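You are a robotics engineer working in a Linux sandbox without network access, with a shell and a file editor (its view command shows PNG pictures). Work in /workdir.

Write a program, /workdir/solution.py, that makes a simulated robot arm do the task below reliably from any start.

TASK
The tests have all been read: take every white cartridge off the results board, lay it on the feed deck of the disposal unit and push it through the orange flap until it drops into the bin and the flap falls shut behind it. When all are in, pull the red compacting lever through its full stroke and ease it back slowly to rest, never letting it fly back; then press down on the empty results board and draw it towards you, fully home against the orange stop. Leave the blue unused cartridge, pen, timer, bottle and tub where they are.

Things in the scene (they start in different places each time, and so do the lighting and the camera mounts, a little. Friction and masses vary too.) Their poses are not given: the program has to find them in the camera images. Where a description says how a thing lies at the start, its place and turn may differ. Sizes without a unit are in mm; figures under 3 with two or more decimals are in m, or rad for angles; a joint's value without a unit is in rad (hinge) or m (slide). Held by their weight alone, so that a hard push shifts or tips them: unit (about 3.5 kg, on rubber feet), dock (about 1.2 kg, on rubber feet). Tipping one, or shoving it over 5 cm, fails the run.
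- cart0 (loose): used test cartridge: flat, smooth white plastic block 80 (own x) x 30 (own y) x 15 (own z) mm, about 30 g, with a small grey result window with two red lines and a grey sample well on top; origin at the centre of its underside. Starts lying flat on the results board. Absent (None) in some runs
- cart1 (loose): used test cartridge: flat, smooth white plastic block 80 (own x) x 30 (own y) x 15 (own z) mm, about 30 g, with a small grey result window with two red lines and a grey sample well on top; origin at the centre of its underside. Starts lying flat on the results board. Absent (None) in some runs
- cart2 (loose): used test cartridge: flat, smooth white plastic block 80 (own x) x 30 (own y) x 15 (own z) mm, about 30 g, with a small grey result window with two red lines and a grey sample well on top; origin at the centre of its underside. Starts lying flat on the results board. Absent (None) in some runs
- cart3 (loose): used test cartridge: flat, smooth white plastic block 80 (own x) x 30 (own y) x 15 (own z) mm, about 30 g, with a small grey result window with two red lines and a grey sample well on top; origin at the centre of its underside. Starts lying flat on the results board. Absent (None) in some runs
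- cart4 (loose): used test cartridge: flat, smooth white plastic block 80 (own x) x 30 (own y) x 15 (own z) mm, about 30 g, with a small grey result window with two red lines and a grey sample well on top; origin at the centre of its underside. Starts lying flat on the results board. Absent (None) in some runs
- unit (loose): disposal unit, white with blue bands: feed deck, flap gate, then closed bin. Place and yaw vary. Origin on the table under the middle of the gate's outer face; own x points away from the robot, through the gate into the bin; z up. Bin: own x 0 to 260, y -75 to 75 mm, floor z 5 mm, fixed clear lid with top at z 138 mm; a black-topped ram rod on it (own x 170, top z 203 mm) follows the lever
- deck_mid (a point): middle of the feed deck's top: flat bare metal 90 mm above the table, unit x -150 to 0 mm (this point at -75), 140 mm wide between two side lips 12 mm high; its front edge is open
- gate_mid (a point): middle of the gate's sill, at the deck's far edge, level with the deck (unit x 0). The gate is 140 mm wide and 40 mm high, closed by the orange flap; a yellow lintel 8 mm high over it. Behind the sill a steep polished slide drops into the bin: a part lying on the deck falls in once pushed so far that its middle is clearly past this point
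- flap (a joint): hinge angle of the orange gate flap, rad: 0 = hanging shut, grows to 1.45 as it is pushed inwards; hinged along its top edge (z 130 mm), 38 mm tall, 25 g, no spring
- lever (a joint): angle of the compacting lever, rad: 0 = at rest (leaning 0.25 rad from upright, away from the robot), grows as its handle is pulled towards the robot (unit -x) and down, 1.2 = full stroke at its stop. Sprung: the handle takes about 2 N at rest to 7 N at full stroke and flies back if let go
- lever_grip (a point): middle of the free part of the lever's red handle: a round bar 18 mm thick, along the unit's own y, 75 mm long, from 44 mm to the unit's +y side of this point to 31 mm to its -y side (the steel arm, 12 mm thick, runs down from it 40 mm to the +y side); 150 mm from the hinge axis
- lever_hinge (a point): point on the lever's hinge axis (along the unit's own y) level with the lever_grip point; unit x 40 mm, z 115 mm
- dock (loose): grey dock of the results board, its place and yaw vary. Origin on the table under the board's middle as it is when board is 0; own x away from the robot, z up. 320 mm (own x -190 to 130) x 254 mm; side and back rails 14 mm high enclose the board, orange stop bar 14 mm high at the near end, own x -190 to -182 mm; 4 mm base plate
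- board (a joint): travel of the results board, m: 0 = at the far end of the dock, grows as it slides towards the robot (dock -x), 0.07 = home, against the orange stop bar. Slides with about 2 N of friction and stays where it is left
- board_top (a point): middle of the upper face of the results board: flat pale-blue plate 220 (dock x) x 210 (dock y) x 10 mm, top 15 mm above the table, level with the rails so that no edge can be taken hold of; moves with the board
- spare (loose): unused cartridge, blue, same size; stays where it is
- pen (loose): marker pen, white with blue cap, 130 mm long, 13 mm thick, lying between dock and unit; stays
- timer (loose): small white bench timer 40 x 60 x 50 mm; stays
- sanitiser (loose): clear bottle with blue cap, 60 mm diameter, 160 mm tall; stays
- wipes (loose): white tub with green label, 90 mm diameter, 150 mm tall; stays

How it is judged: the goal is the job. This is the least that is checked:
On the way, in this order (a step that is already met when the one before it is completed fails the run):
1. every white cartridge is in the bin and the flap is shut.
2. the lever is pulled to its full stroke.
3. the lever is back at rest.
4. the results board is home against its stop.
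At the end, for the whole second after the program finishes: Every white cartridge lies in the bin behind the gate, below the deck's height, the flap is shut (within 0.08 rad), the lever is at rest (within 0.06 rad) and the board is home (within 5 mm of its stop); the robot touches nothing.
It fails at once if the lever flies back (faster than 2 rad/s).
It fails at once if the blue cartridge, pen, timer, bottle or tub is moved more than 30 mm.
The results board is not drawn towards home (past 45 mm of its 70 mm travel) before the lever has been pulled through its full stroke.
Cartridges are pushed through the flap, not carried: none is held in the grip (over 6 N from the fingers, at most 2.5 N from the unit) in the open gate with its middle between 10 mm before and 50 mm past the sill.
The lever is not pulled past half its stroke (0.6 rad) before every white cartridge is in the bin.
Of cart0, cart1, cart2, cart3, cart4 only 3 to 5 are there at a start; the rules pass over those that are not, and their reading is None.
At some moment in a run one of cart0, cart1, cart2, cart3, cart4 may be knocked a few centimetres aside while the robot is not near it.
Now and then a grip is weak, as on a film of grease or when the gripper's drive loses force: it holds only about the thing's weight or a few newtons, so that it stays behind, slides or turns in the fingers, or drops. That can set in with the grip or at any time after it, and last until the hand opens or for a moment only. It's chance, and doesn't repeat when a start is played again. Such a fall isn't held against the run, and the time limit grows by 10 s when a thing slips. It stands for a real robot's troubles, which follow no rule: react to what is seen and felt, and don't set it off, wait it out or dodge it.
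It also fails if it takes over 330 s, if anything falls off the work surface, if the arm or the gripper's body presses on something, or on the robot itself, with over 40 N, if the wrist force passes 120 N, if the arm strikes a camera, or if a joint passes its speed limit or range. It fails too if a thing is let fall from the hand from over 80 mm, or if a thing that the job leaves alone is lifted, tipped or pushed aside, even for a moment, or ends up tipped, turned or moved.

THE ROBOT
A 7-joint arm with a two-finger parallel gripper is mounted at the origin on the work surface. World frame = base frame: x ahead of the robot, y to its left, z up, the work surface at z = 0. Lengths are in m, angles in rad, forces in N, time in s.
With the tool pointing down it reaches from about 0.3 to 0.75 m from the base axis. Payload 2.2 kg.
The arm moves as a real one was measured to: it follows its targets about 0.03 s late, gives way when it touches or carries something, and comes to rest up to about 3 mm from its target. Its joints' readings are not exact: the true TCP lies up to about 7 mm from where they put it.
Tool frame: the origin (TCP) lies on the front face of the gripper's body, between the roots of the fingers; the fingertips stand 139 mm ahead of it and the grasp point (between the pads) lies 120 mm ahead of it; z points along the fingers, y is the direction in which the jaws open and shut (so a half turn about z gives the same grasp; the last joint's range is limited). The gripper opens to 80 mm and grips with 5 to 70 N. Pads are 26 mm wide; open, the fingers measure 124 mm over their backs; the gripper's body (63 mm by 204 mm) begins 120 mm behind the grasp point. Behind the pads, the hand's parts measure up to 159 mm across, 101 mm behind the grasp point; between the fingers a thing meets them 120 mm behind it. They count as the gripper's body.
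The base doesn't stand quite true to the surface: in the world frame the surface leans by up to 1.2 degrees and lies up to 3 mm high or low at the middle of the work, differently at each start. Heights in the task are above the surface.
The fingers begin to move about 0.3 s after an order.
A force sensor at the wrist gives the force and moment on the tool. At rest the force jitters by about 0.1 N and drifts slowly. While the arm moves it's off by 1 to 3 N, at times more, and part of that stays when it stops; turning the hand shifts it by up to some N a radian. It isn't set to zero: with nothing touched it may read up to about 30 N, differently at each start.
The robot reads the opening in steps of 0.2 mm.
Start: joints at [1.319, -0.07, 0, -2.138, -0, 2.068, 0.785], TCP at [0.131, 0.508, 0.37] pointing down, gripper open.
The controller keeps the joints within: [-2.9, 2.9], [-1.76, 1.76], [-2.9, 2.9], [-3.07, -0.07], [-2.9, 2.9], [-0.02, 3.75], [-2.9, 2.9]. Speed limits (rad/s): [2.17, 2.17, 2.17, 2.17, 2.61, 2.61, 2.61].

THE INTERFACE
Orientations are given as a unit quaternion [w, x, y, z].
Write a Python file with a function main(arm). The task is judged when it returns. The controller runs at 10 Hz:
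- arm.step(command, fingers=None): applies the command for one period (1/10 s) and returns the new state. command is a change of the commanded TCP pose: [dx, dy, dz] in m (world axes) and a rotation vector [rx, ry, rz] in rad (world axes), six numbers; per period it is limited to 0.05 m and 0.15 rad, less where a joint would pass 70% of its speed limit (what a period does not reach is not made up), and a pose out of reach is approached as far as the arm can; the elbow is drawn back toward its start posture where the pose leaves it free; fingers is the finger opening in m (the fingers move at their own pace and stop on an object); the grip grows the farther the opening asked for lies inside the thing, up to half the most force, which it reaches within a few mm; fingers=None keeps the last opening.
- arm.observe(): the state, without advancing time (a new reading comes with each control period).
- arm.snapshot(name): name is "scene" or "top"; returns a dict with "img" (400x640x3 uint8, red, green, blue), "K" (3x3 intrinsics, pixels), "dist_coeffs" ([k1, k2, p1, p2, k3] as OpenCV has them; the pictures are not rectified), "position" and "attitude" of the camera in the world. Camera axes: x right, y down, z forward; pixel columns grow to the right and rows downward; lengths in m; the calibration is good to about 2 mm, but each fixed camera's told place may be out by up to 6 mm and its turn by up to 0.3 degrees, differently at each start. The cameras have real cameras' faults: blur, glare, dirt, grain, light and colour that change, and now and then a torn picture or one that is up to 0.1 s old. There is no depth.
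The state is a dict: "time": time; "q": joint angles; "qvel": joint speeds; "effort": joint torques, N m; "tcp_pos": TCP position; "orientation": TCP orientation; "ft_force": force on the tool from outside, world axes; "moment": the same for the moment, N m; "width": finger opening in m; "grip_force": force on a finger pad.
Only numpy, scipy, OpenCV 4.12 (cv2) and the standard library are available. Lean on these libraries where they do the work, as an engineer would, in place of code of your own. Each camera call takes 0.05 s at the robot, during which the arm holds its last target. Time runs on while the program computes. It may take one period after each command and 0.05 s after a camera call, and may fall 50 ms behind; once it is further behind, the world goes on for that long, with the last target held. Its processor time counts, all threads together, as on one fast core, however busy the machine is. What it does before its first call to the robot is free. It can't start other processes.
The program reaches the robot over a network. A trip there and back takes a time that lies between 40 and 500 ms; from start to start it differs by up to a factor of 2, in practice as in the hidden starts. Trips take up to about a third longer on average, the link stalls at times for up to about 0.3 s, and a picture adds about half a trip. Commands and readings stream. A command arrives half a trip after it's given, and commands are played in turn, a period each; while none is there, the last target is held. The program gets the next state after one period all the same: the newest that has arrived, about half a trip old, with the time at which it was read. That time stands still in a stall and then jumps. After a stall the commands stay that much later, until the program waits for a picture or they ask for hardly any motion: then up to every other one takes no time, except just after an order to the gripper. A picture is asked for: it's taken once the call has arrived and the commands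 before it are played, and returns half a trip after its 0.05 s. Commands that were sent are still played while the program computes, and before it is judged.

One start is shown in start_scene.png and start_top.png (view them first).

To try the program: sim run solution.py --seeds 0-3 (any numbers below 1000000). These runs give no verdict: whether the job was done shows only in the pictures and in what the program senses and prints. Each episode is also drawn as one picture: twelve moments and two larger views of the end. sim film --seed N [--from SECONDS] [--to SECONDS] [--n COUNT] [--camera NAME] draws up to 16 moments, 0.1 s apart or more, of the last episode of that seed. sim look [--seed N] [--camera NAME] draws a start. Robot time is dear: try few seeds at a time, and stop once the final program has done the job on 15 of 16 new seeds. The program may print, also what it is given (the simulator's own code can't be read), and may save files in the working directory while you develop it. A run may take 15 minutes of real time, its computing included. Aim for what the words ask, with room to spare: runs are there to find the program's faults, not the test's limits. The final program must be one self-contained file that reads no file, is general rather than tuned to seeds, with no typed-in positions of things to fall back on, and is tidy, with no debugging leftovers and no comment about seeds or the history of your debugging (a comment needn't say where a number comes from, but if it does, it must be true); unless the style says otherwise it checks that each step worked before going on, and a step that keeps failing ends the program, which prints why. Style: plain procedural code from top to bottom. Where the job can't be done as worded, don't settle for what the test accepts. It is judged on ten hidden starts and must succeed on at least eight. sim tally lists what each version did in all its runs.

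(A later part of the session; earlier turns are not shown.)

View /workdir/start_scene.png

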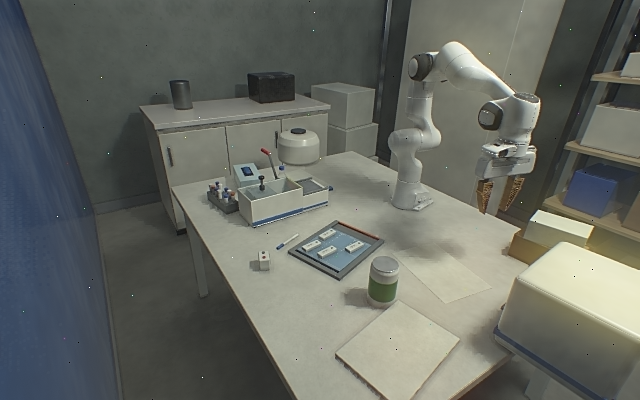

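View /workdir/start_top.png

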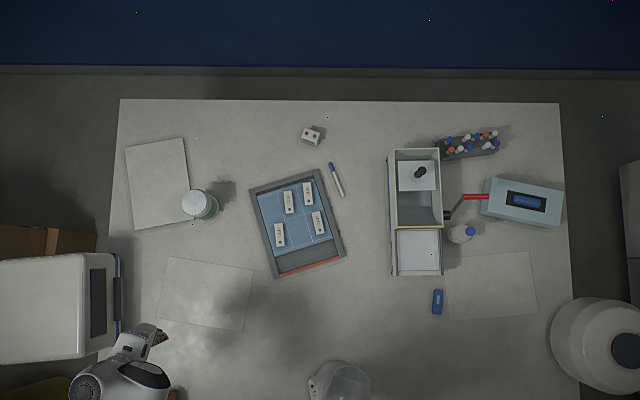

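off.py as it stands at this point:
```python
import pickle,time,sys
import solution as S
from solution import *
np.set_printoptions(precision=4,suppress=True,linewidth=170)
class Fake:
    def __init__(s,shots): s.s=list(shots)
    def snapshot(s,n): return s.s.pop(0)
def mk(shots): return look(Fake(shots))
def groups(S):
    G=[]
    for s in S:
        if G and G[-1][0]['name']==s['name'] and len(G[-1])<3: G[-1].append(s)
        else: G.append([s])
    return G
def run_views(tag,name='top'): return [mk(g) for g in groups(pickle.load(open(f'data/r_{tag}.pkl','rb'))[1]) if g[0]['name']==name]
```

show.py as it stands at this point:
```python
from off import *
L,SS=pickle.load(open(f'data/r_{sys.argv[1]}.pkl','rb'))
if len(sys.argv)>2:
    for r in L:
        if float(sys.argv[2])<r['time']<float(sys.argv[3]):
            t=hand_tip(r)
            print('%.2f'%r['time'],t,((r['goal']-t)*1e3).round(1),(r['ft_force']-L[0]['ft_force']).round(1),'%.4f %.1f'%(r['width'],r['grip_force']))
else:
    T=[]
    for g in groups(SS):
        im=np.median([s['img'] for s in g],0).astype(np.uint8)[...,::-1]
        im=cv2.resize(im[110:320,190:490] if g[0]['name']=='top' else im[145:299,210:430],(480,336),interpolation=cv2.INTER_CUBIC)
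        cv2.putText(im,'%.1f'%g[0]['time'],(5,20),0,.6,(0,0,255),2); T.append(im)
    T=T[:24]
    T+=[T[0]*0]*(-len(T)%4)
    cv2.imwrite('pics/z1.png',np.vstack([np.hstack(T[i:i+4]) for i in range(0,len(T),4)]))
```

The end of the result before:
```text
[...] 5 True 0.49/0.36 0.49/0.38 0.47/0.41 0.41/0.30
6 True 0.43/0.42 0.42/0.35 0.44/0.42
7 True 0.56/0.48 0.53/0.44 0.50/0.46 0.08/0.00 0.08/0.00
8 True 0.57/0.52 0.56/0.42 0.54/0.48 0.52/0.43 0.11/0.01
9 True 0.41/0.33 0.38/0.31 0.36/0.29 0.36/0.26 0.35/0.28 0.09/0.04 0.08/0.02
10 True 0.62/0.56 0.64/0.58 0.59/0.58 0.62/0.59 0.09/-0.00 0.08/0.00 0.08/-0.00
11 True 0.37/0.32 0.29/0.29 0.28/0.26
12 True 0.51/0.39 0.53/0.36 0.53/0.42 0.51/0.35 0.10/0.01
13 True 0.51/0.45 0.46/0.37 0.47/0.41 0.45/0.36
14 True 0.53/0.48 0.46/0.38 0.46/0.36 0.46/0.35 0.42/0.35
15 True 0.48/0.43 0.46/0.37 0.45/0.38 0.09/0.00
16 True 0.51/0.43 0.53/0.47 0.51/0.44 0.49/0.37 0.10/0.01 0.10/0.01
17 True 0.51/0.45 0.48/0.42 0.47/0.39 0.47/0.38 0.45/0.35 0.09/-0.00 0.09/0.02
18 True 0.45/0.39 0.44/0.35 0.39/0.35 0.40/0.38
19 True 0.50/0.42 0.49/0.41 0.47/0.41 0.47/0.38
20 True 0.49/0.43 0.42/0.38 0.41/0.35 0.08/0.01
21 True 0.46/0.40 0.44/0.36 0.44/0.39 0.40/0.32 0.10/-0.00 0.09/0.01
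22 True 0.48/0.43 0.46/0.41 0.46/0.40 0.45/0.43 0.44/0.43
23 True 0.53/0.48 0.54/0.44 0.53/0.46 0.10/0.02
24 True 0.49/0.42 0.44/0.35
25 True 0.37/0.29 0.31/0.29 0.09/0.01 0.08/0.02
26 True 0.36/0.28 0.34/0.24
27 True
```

```bash
cd /workdir; cat solution.py log.py > dev.py; time sim run dev.py --seeds 1,4,8,22
```

```text
seed 1: ran (163.26 s, 3.94 s of it while the program computed)
  peaks (forces smoothed over 0.04 s; joint_speed as a share of its limit): {'wrist_N': 17.34, 'joint_speed': 0.49}
  printed:
    4 cartridges are on the board.
    18.7 feel_unit (array([ 0.0044, -0.0044,  0.    ]), np.float64(0.09336594977213364)) 
    31.0 pick True along 0.00 open 0.052 room 0.0110
    37.9 lay_on_deck True 
    43.2 push_through None 
    Cartridge 1 is in the bin.
    55.3 pick True along 0.00 open 0.052 room 0.0110
    61.8 lay_on_deck True 
    67.0 push_through None 
    Cartridge 2 is in the bin.
    79.8 pick True along -0.02 open 0.052 room 0.0097
    86.6 lay_on_deck True 
    91.6 push_through None 
    Cartridge 3 is in the bin.
    103.7 pick True along 0.00 open 0.052 room 0.0110
    110.1 lay_on_deck True 
    115.3 push_through None 
    Cartridge 4 is in the bin.
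    141.6 stroke_lever True 
    144.8 board_travel 0.006000000000000049 
    161.9 board_travel 0.07100000000000004 
    Done: cartridges binned, lever pulled and eased back, board home.
    log 88623762
seed 4: ran (143.11 s, 3.32 s of it while the program computed)
  peaks (forces smoothed over 0.04 s; joint_speed as a share of its limit): {'wrist_N': 17.57, 'joint_speed': 0.48}
  printed:
    3 cartridges are on the board.
    19.4 feel_unit (array([0.0039, 0.0012, 0.    ]), np.float64(0.096092429465377)) 
    31.9 pick True along 0.00 open 0.052 room 0.0110
    38.6 lay_on_deck True 
    43.9 push_through None 
    Cartridge 1 is in the bin.
    57.0 pick True along 0.00 open 0.052 room 0.0110
    63.7 lay_on_deck True 
    69.0 push_through None 
    Cartridge 2 is in the bin.
    82.0 pick True along 0.00 open 0.052 room 0.0110
    88.8 lay_on_deck True 
    94.1 push_through None 
    Cartridge 3 is in the bin.
    120.8 stroke_lever True 
    123.8 board_travel 0.010000000000000045 
    141.7 board_travel 0.07299999999999995 
    Done: cartridges binned, lever pulled and eased back, board home.
    log 98577215
seed 8: ran (182.07 s, 4.24 s of it while the program computed)
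  peaks (forces smoothed over 0.04 s; joint_speed as a share of its limit): {'wrist_N': 18.44, 'joint_speed': 0.48}
  printed:
    4 cartridges are on the board.
    19.7 feel_unit (array([0.0015, 0.0078, 0.    ]), np.float64(0.091965230464433)) 
    32.8 pick True along 0.00 open 0.052 room 0.0110
    39.4 lay_on_deck True 
    44.7 push_through None 
    Cartridge 1 is in the bin.
    57.1 pick True along 0.00 open 0.052 room 0.0110
    63.3 lay_on_deck True 
    68.6 push_through None 
    Cartridge 2 is in the bin.
    There is no room for the fingers; sliding a cartridge clear.
    83.0 slide_clear None 
    96.1 pick True along 0.00 open 0.052 room 0.0110
    102.2 lay_on_deck True 
    107.5 push_through None 
    Cartridge 3 is in the bin.
    120.7 pick True along 0.00 open 0.052 room 0.0110
    127.4 lay_on_deck True 
    132.8 push_through None 
    Cartridge 4 is in the bin.
    159.6 stroke_lever True 
    163.1 board_travel 0.005999999999999938 
    180.7 board_travel 0.07 
    Done: cartridges binned, lever pulled and eased back, board home.
    log 74802153
seed 22: ran (195.74 s, 4.29 s of it while the program computed)
  peaks (forces smoothed over 0.04 s; joint_speed as a share of its limit): {'wrist_N': 16.23, 'joint_speed': 0.45}
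  printed:
    5 cartridges are on the board.
    21.1 feel_unit (array([0.0046, 0.0044, 0.    ]), np.float64(0.0927654152654063)) 
    33.7 pick True along 0.00 open 0.052 room 0.0110
    40.7 lay_on_deck True 
    46.0 push_through None 
    Cartridge 1 is in the bin.
    59.1 pick True along 0.00 open 0.052 room 0.0110
    66.0 lay_on_deck True 
    71.4 push_through None 
    Cartridge 2 is in the bin.
    84.0 pick True along 0.00 open 0.052 room 0.0110
    90.5 lay_on_deck True 
    95.8 push_through None 
    Cartridge 3 is in the bin.
    108.5 pick True along 0.00 open 0.052 room 0.0110
    115.2 lay_on_deck True 
    120.5 push_through None 
    Cartridge 4 is in the bin.
    133.8 pick True along 0.00 open 0.052 room 0.0110
    141.2 lay_on_deck True 
    146.7 push_through None 
    Cartridge 5 is in the bin.
    172.6 stroke_lever True 
    175.9 board_travel -0.0 
    194.3 board_travel 0.07 
    Done: cartridges binned, lever pulled and eased back, board home.
    log 71415391
seed 1 drawn, picture: /workdir/pics/film_32_1.png
seed 4 drawn, picture: /workdir/pics/film_32_4.png
seed 8 drawn, picture: /workdir/pics/film_32_8.png
seed 22 drawn, picture: /workdir/pics/film_32_22.png
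4 run

real	5m0.769s
user	0m0.062s
sys	0m0.017s
```

View /workdir/pics/film_32_22.png

```bash
cd /workdir; cat > audit.py <<'E'
from off import *
T=[]
for t in sys.argv[1:]:
    L,SS=pickle.load(open(f'data/r_{t}.pkl','rb')); V=run_views(t)
    u=locate(V[0],[LINTEL,HANDLE],''); k=locate(V[0],[STOP,DOCK],'')
    u2=refine(V[-1],[LINTEL,HANDLE],u)[0]; k2=refine(V[-1],[STOP,DOCK],k)[0]
    x,y=grid(.006,.055,.002); strip=to_world(u,x+.016,y,.118)
    fl=[sample(v,'red',strip).mean()-sample(V[1],'red',strip).mean() for v in V[2:]]
    dk=[]
    for v in V[2:-2]:
        c=v['dark']-V[1]['dark']; w=dict(v,white=-c,dark=c); P=cart_patches(.09)
        dk.append([max([s for _,s in search_carts(w,p,unit_blocks(u)[0][:3],.03)]+[0]) for p in (P,P[:1])])
    H=[r for r in L if hand_rot(r).apply(UP)[2]>-.997 and r['grip_force']>1 and hand_tip(r)[2]<.27]
    s=''
    if H:
        a=[np.array([to_local(u,p)[0],p[2]]) for p in (hand_tip(r)-hand_rot(r).apply(.024*UP) for r in H)]
        ch=max(np.linalg.norm(p-a[3]) for p in a)
        s='stroke %.3f w %.4f-%.4f g %.0f'%(2*np.arcsin(ch/.3),min(r['width'] for r in H[3:-3]),max(r['width'] for r in H[3:-3]),min(r['grip_force'] for r in H[3:-3]))
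    weak=[round(L[i]['time'],1) for i in range(2,len(L)-2) if all(.024<r['width']<.033 for r in L[i-2:i+3]) and L[i]['grip_force']<25]
    print(t,'unit moved',((u2-u)*1e3).round(),'dock',((k2-k)*1e3).round(),'flap %.3f'%max(fl),'deck',np.max(dk,0).round(3) if dk else '',s,'weak',weak[:1],weak[-1:],len(weak))
    f=lambda v:cv2.resize(np.clip(v['img'][105:315,165:505,::-1]*170,0,255).astype(np.uint8),(480,296),interpolation=cv2.INTER_CUBIC)
    T+=[f(V[0]),f(V[-1])]
T+=[T[0]*0]*(-len(T)%4)
cv2.imwrite('pics/z1.png',np.vstack([np.hstack(T[i:i+4]) for i in range(0,len(T),4)]))
E
python3 audit.py 88623762 98577215 74802153 71415391; python3 show.py 71415391 186 191 | awk 'NR%2==0'; python3 show.py 74802153 78 83.5 | awk 'NR%3==0'
```

View /workdir/pics/z1.png

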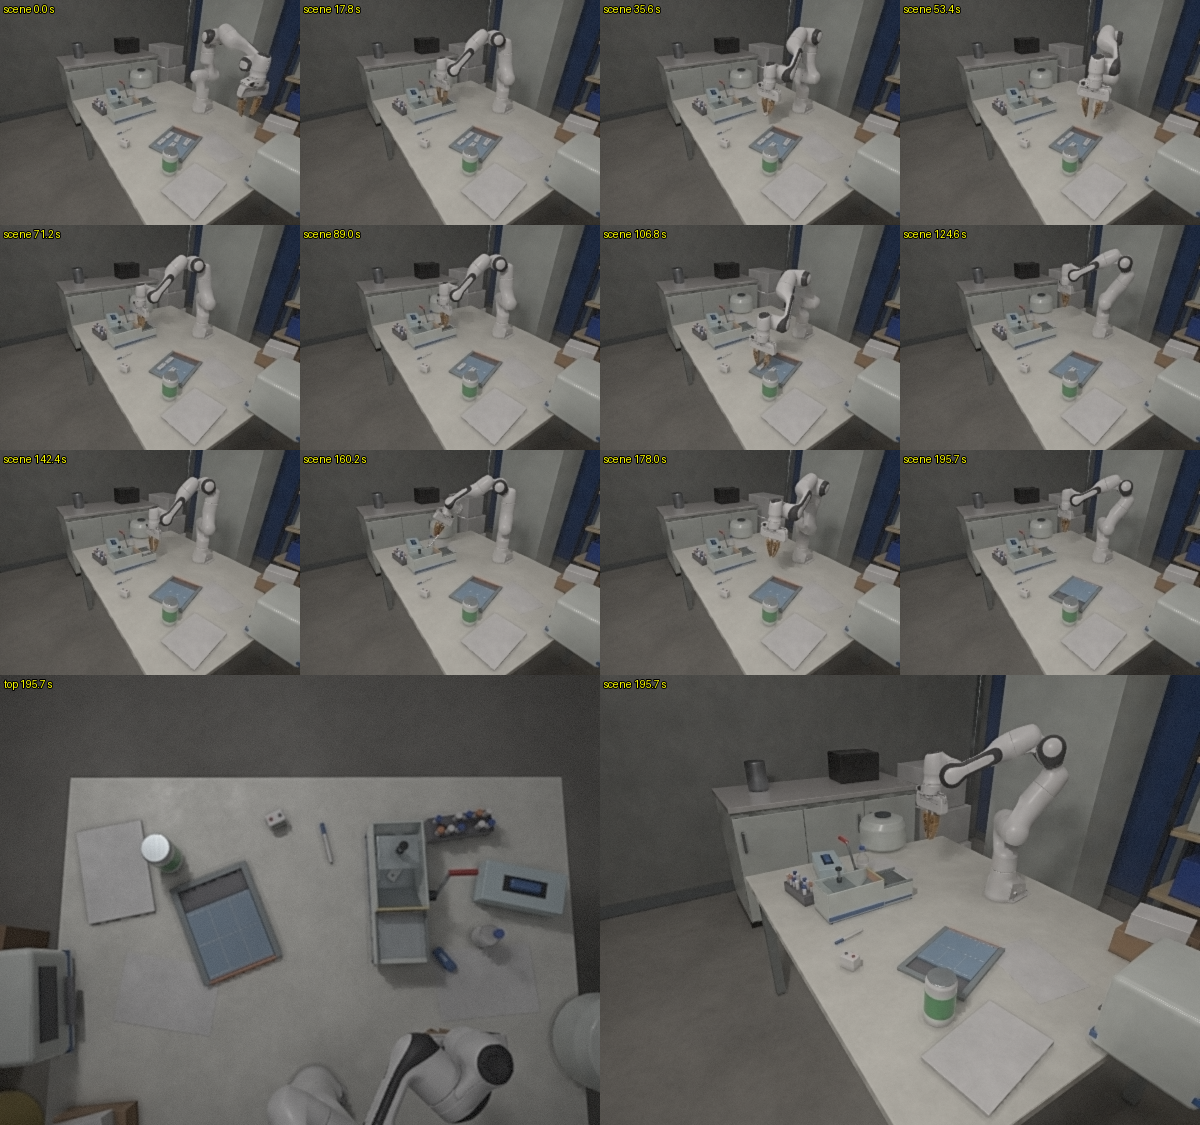

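```text
88623762 unit moved [0. 0. 0.] dock [0. 0. 0.] flap 0.000 deck [0 0] stroke 1.216 w 0.0148-0.0148 g 35 weak [] [] 0
98577215 unit moved [0. 0. 0.] dock [2. 0. 4.] flap 0.000 deck [0.033 0.   ] stroke 1.213 w 0.0148-0.0148 g 35 weak [] [] 0
74802153 unit moved [0. 0. 0.] dock [ -0.  -4. -19.] flap 0.000 deck [0.034 0.   ] stroke 1.215 w 0.0148-0.0148 g 35 weak [] [] 0
71415391 unit moved [0. 0. 0.] dock [0. 0. 4.] flap 0.000 deck [0.033 0.   ] stroke 1.209 w 0.0148-0.0148 g 35 weak [] [] 0
186.12 [0.5169 0.2868 0.015 ] [-10.   -3.7  -5.5] [ 2.6  0.1 10.6] 0.0199 5.1
186.32 [0.5133 0.2853 0.015 ] [-10.   -3.6  -5.5] [ 2.3  0.2 10.4] 0.0199 5.1
186.52 [0.5096 0.2838 0.015 ] [-10.   -3.6  -5.5] [ 2.2  0.1 10.7] 0.0199 5.1
186.72 [0.506  0.2823 0.0151] [-10.1  -3.6  -5.5] [ 2.7 -0.2 10.2] 0.0199 5.0
186.92 [0.5023 0.2808 0.0151] [-10.1  -3.5  -5.5] [ 2.8 -0.1 10.6] 0.0199 5.0
187.11 [0.4988 0.2793 0.0151] [-10.3  -3.6  -5.4] [ 2.5 -0.  10.6] 0.0199 5.1
187.32 [0.495  0.2778 0.0151] [-10.1  -3.5  -5.4] [ 2.7 -0.2 10.2] 0.0199 5.1
187.51 [0.4915 0.2763 0.0151] [-10.3  -3.5  -5.4] [ 2.4 -0.4 10.5] 0.0199 5.0
187.71 [0.4879 0.2748 0.0151] [-10.3  -3.5  -5.3] [ 2.8 -0.1 10.3] 0.0199 5.1
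187.92 [0.4841 0.2733 0.0151] [-10.2  -3.4  -5.4] [ 2.5 -0.1 10.4] 0.0199 5.1
188.11 [0.4813 0.2722 0.0152] [-11.1  -3.7  -5.4] [4.3 0.3 8.8] 0.0199 4.0
188.31 [0.4794 0.2717 0.0151] [-11.   -4.   -5.5] [5.3 1.3 9. ] 0.0199 4.4
188.52 [0.4755 0.2706 0.0151] [-7.1 -2.9 -5.5] [4.7 1.  8.9] 0.0199 4.3
188.71 [0.4753 0.2705 0.0152] [-6.5 -2.6 -5. ] [5.3 1.6 9. ] 0.0199 4.4
188.91 [0.4754 0.2706 0.0153] [-3.6 -1.5 -1.4] [4.4 1.1 8. ] 0.0199 3.8
189.11 [0.4746 0.2702 0.0159] [0.2 0.1 1.6] [1.4 0.4 2.5] 0.0199 0.9
189.32 [0.4754 0.2705 0.0178] [-0.1 -0.   3.8] [ 0.2 -0.2  0.4] 0.0199 0.0
189.51 [0.4764 0.271  0.021 ] [-1.1 -0.5 26.7] [ 0.6  0.1 -1.4] 0.0199 0.0
189.70 [0.4775 0.2714 0.0491] [-2.2 -0.9 43.9] [ 0.4  0.7 -0.3] 0.0199 0.0
189.92 [0.4773 0.2713 0.101 ] [-2.  -0.8 44.2] [0.3 0.2 0.3] 0.0199 0.0
190.12 [0.4771 0.2712 0.1539] [-1.8 -0.7 36.5] [-0.9 -0.1  0.9] 0.0199 0.0
190.31 [0.4766 0.2709 0.1957] [-1.3 -0.4 20.8] [ 0.6 -0.3  1.4] 0.0199 0.0
190.52 [0.4763 0.2708 0.2193] [-2.  -2.3  0.7] [ 0.3 -0.   1.7] 0.0199 0.0
190.72 [0.475  0.2681 0.2193] [ -8.6 -16.1   0.7] [ 0.4  0.5 -0.3] 0.0199 0.0
190.92 [0.466  0.2492 0.2203] [-15.  -29.2  -0.3] [-0.   0.7  0.4] 0.0199 0.0
78.28 [0.4792 0.1317 0.0447] [ 0.2  0.1 -3.8] [-0.3  0.3 -0. ] 0.0039 0.0
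78.58 [0.4792 0.1317 0.0404] [ 0.2  0.1 -3.9] [-0.4  0.3 -0.2] 0.0039 0.0
78.88 [0.4792 0.1317 0.0358] [ 0.2  0.1 -3.9] [-0.1  0.4  0.2] 0.0039 0.0
79.18 [0.4796 0.1318 0.0324] [-0.2  0.  -4.9] [-1.   0.6  4.2] 0.0039 2.0
79.49 [0.4797 0.1318 0.032 ] [-0.3 -0.  -4.5] [-2.2  0.1  9.1] 0.0039 4.5
79.78 [0.4797 0.1318 0.032 ] [-0.3 -0.  -3.2] [-2.3 -0.1  9.4] 0.0039 4.7
80.08 [0.4799 0.1319 0.0321] [-1.9 -1.4 -2.1] [-1.7  0.   7.7] 0.0039 3.8
80.38 [0.4791 0.1305 0.0323] [-5.3 -4.1 -1.8] [0.8 1.9 4.6] 0.0039 2.3
80.68 [0.4747 0.1259 0.0323] [-5.2 -3.6 -2.1] [0.4 0.9 3.9] 0.0039 2.1
80.98 [0.4706 0.1218 0.0323] [-5.4 -3.6 -2.3] [1.1 1.1 4.5] 0.0039 2.3
81.28 [0.4666 0.1178 0.0322] [-5.5 -3.6 -2.4] [0.9 1.3 4.8] 0.0039 2.5
81.58 [0.4625 0.1139 0.0322] [-5.7 -3.8 -2.4] [0.8 1.3 4.7] 0.0039 2.5
81.88 [0.4582 0.1098 0.0322] [-5.6 -3.7 -2.4] [0.8 1.2 5.2] 0.0039 2.6
82.18 [0.4539 0.1058 0.0322] [-5.5 -3.8 -2.3] [0.8 1.4 5.2] 0.0039 2.5
82.49 [0.4495 0.1019 0.0323] [-2.6 -1.2 -2.3] [0.7 1.1 4.5] 0.0039 2.4
82.78 [0.4491 0.1016 0.0323] [-1.6 -0.7 -1. ] [0.8 1.  4.5] 0.0039 2.3
83.08 [0.4495 0.1016 0.0345] [-0.4 -0.   4. ] [ 0.   0.8 -0.2] 0.0039 0.0
83.38 [0.4511 0.1018 0.0583] [-2.  -0.2 23.1] [ 0.4  0.7 -0.8] 0.0039 0.0
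```

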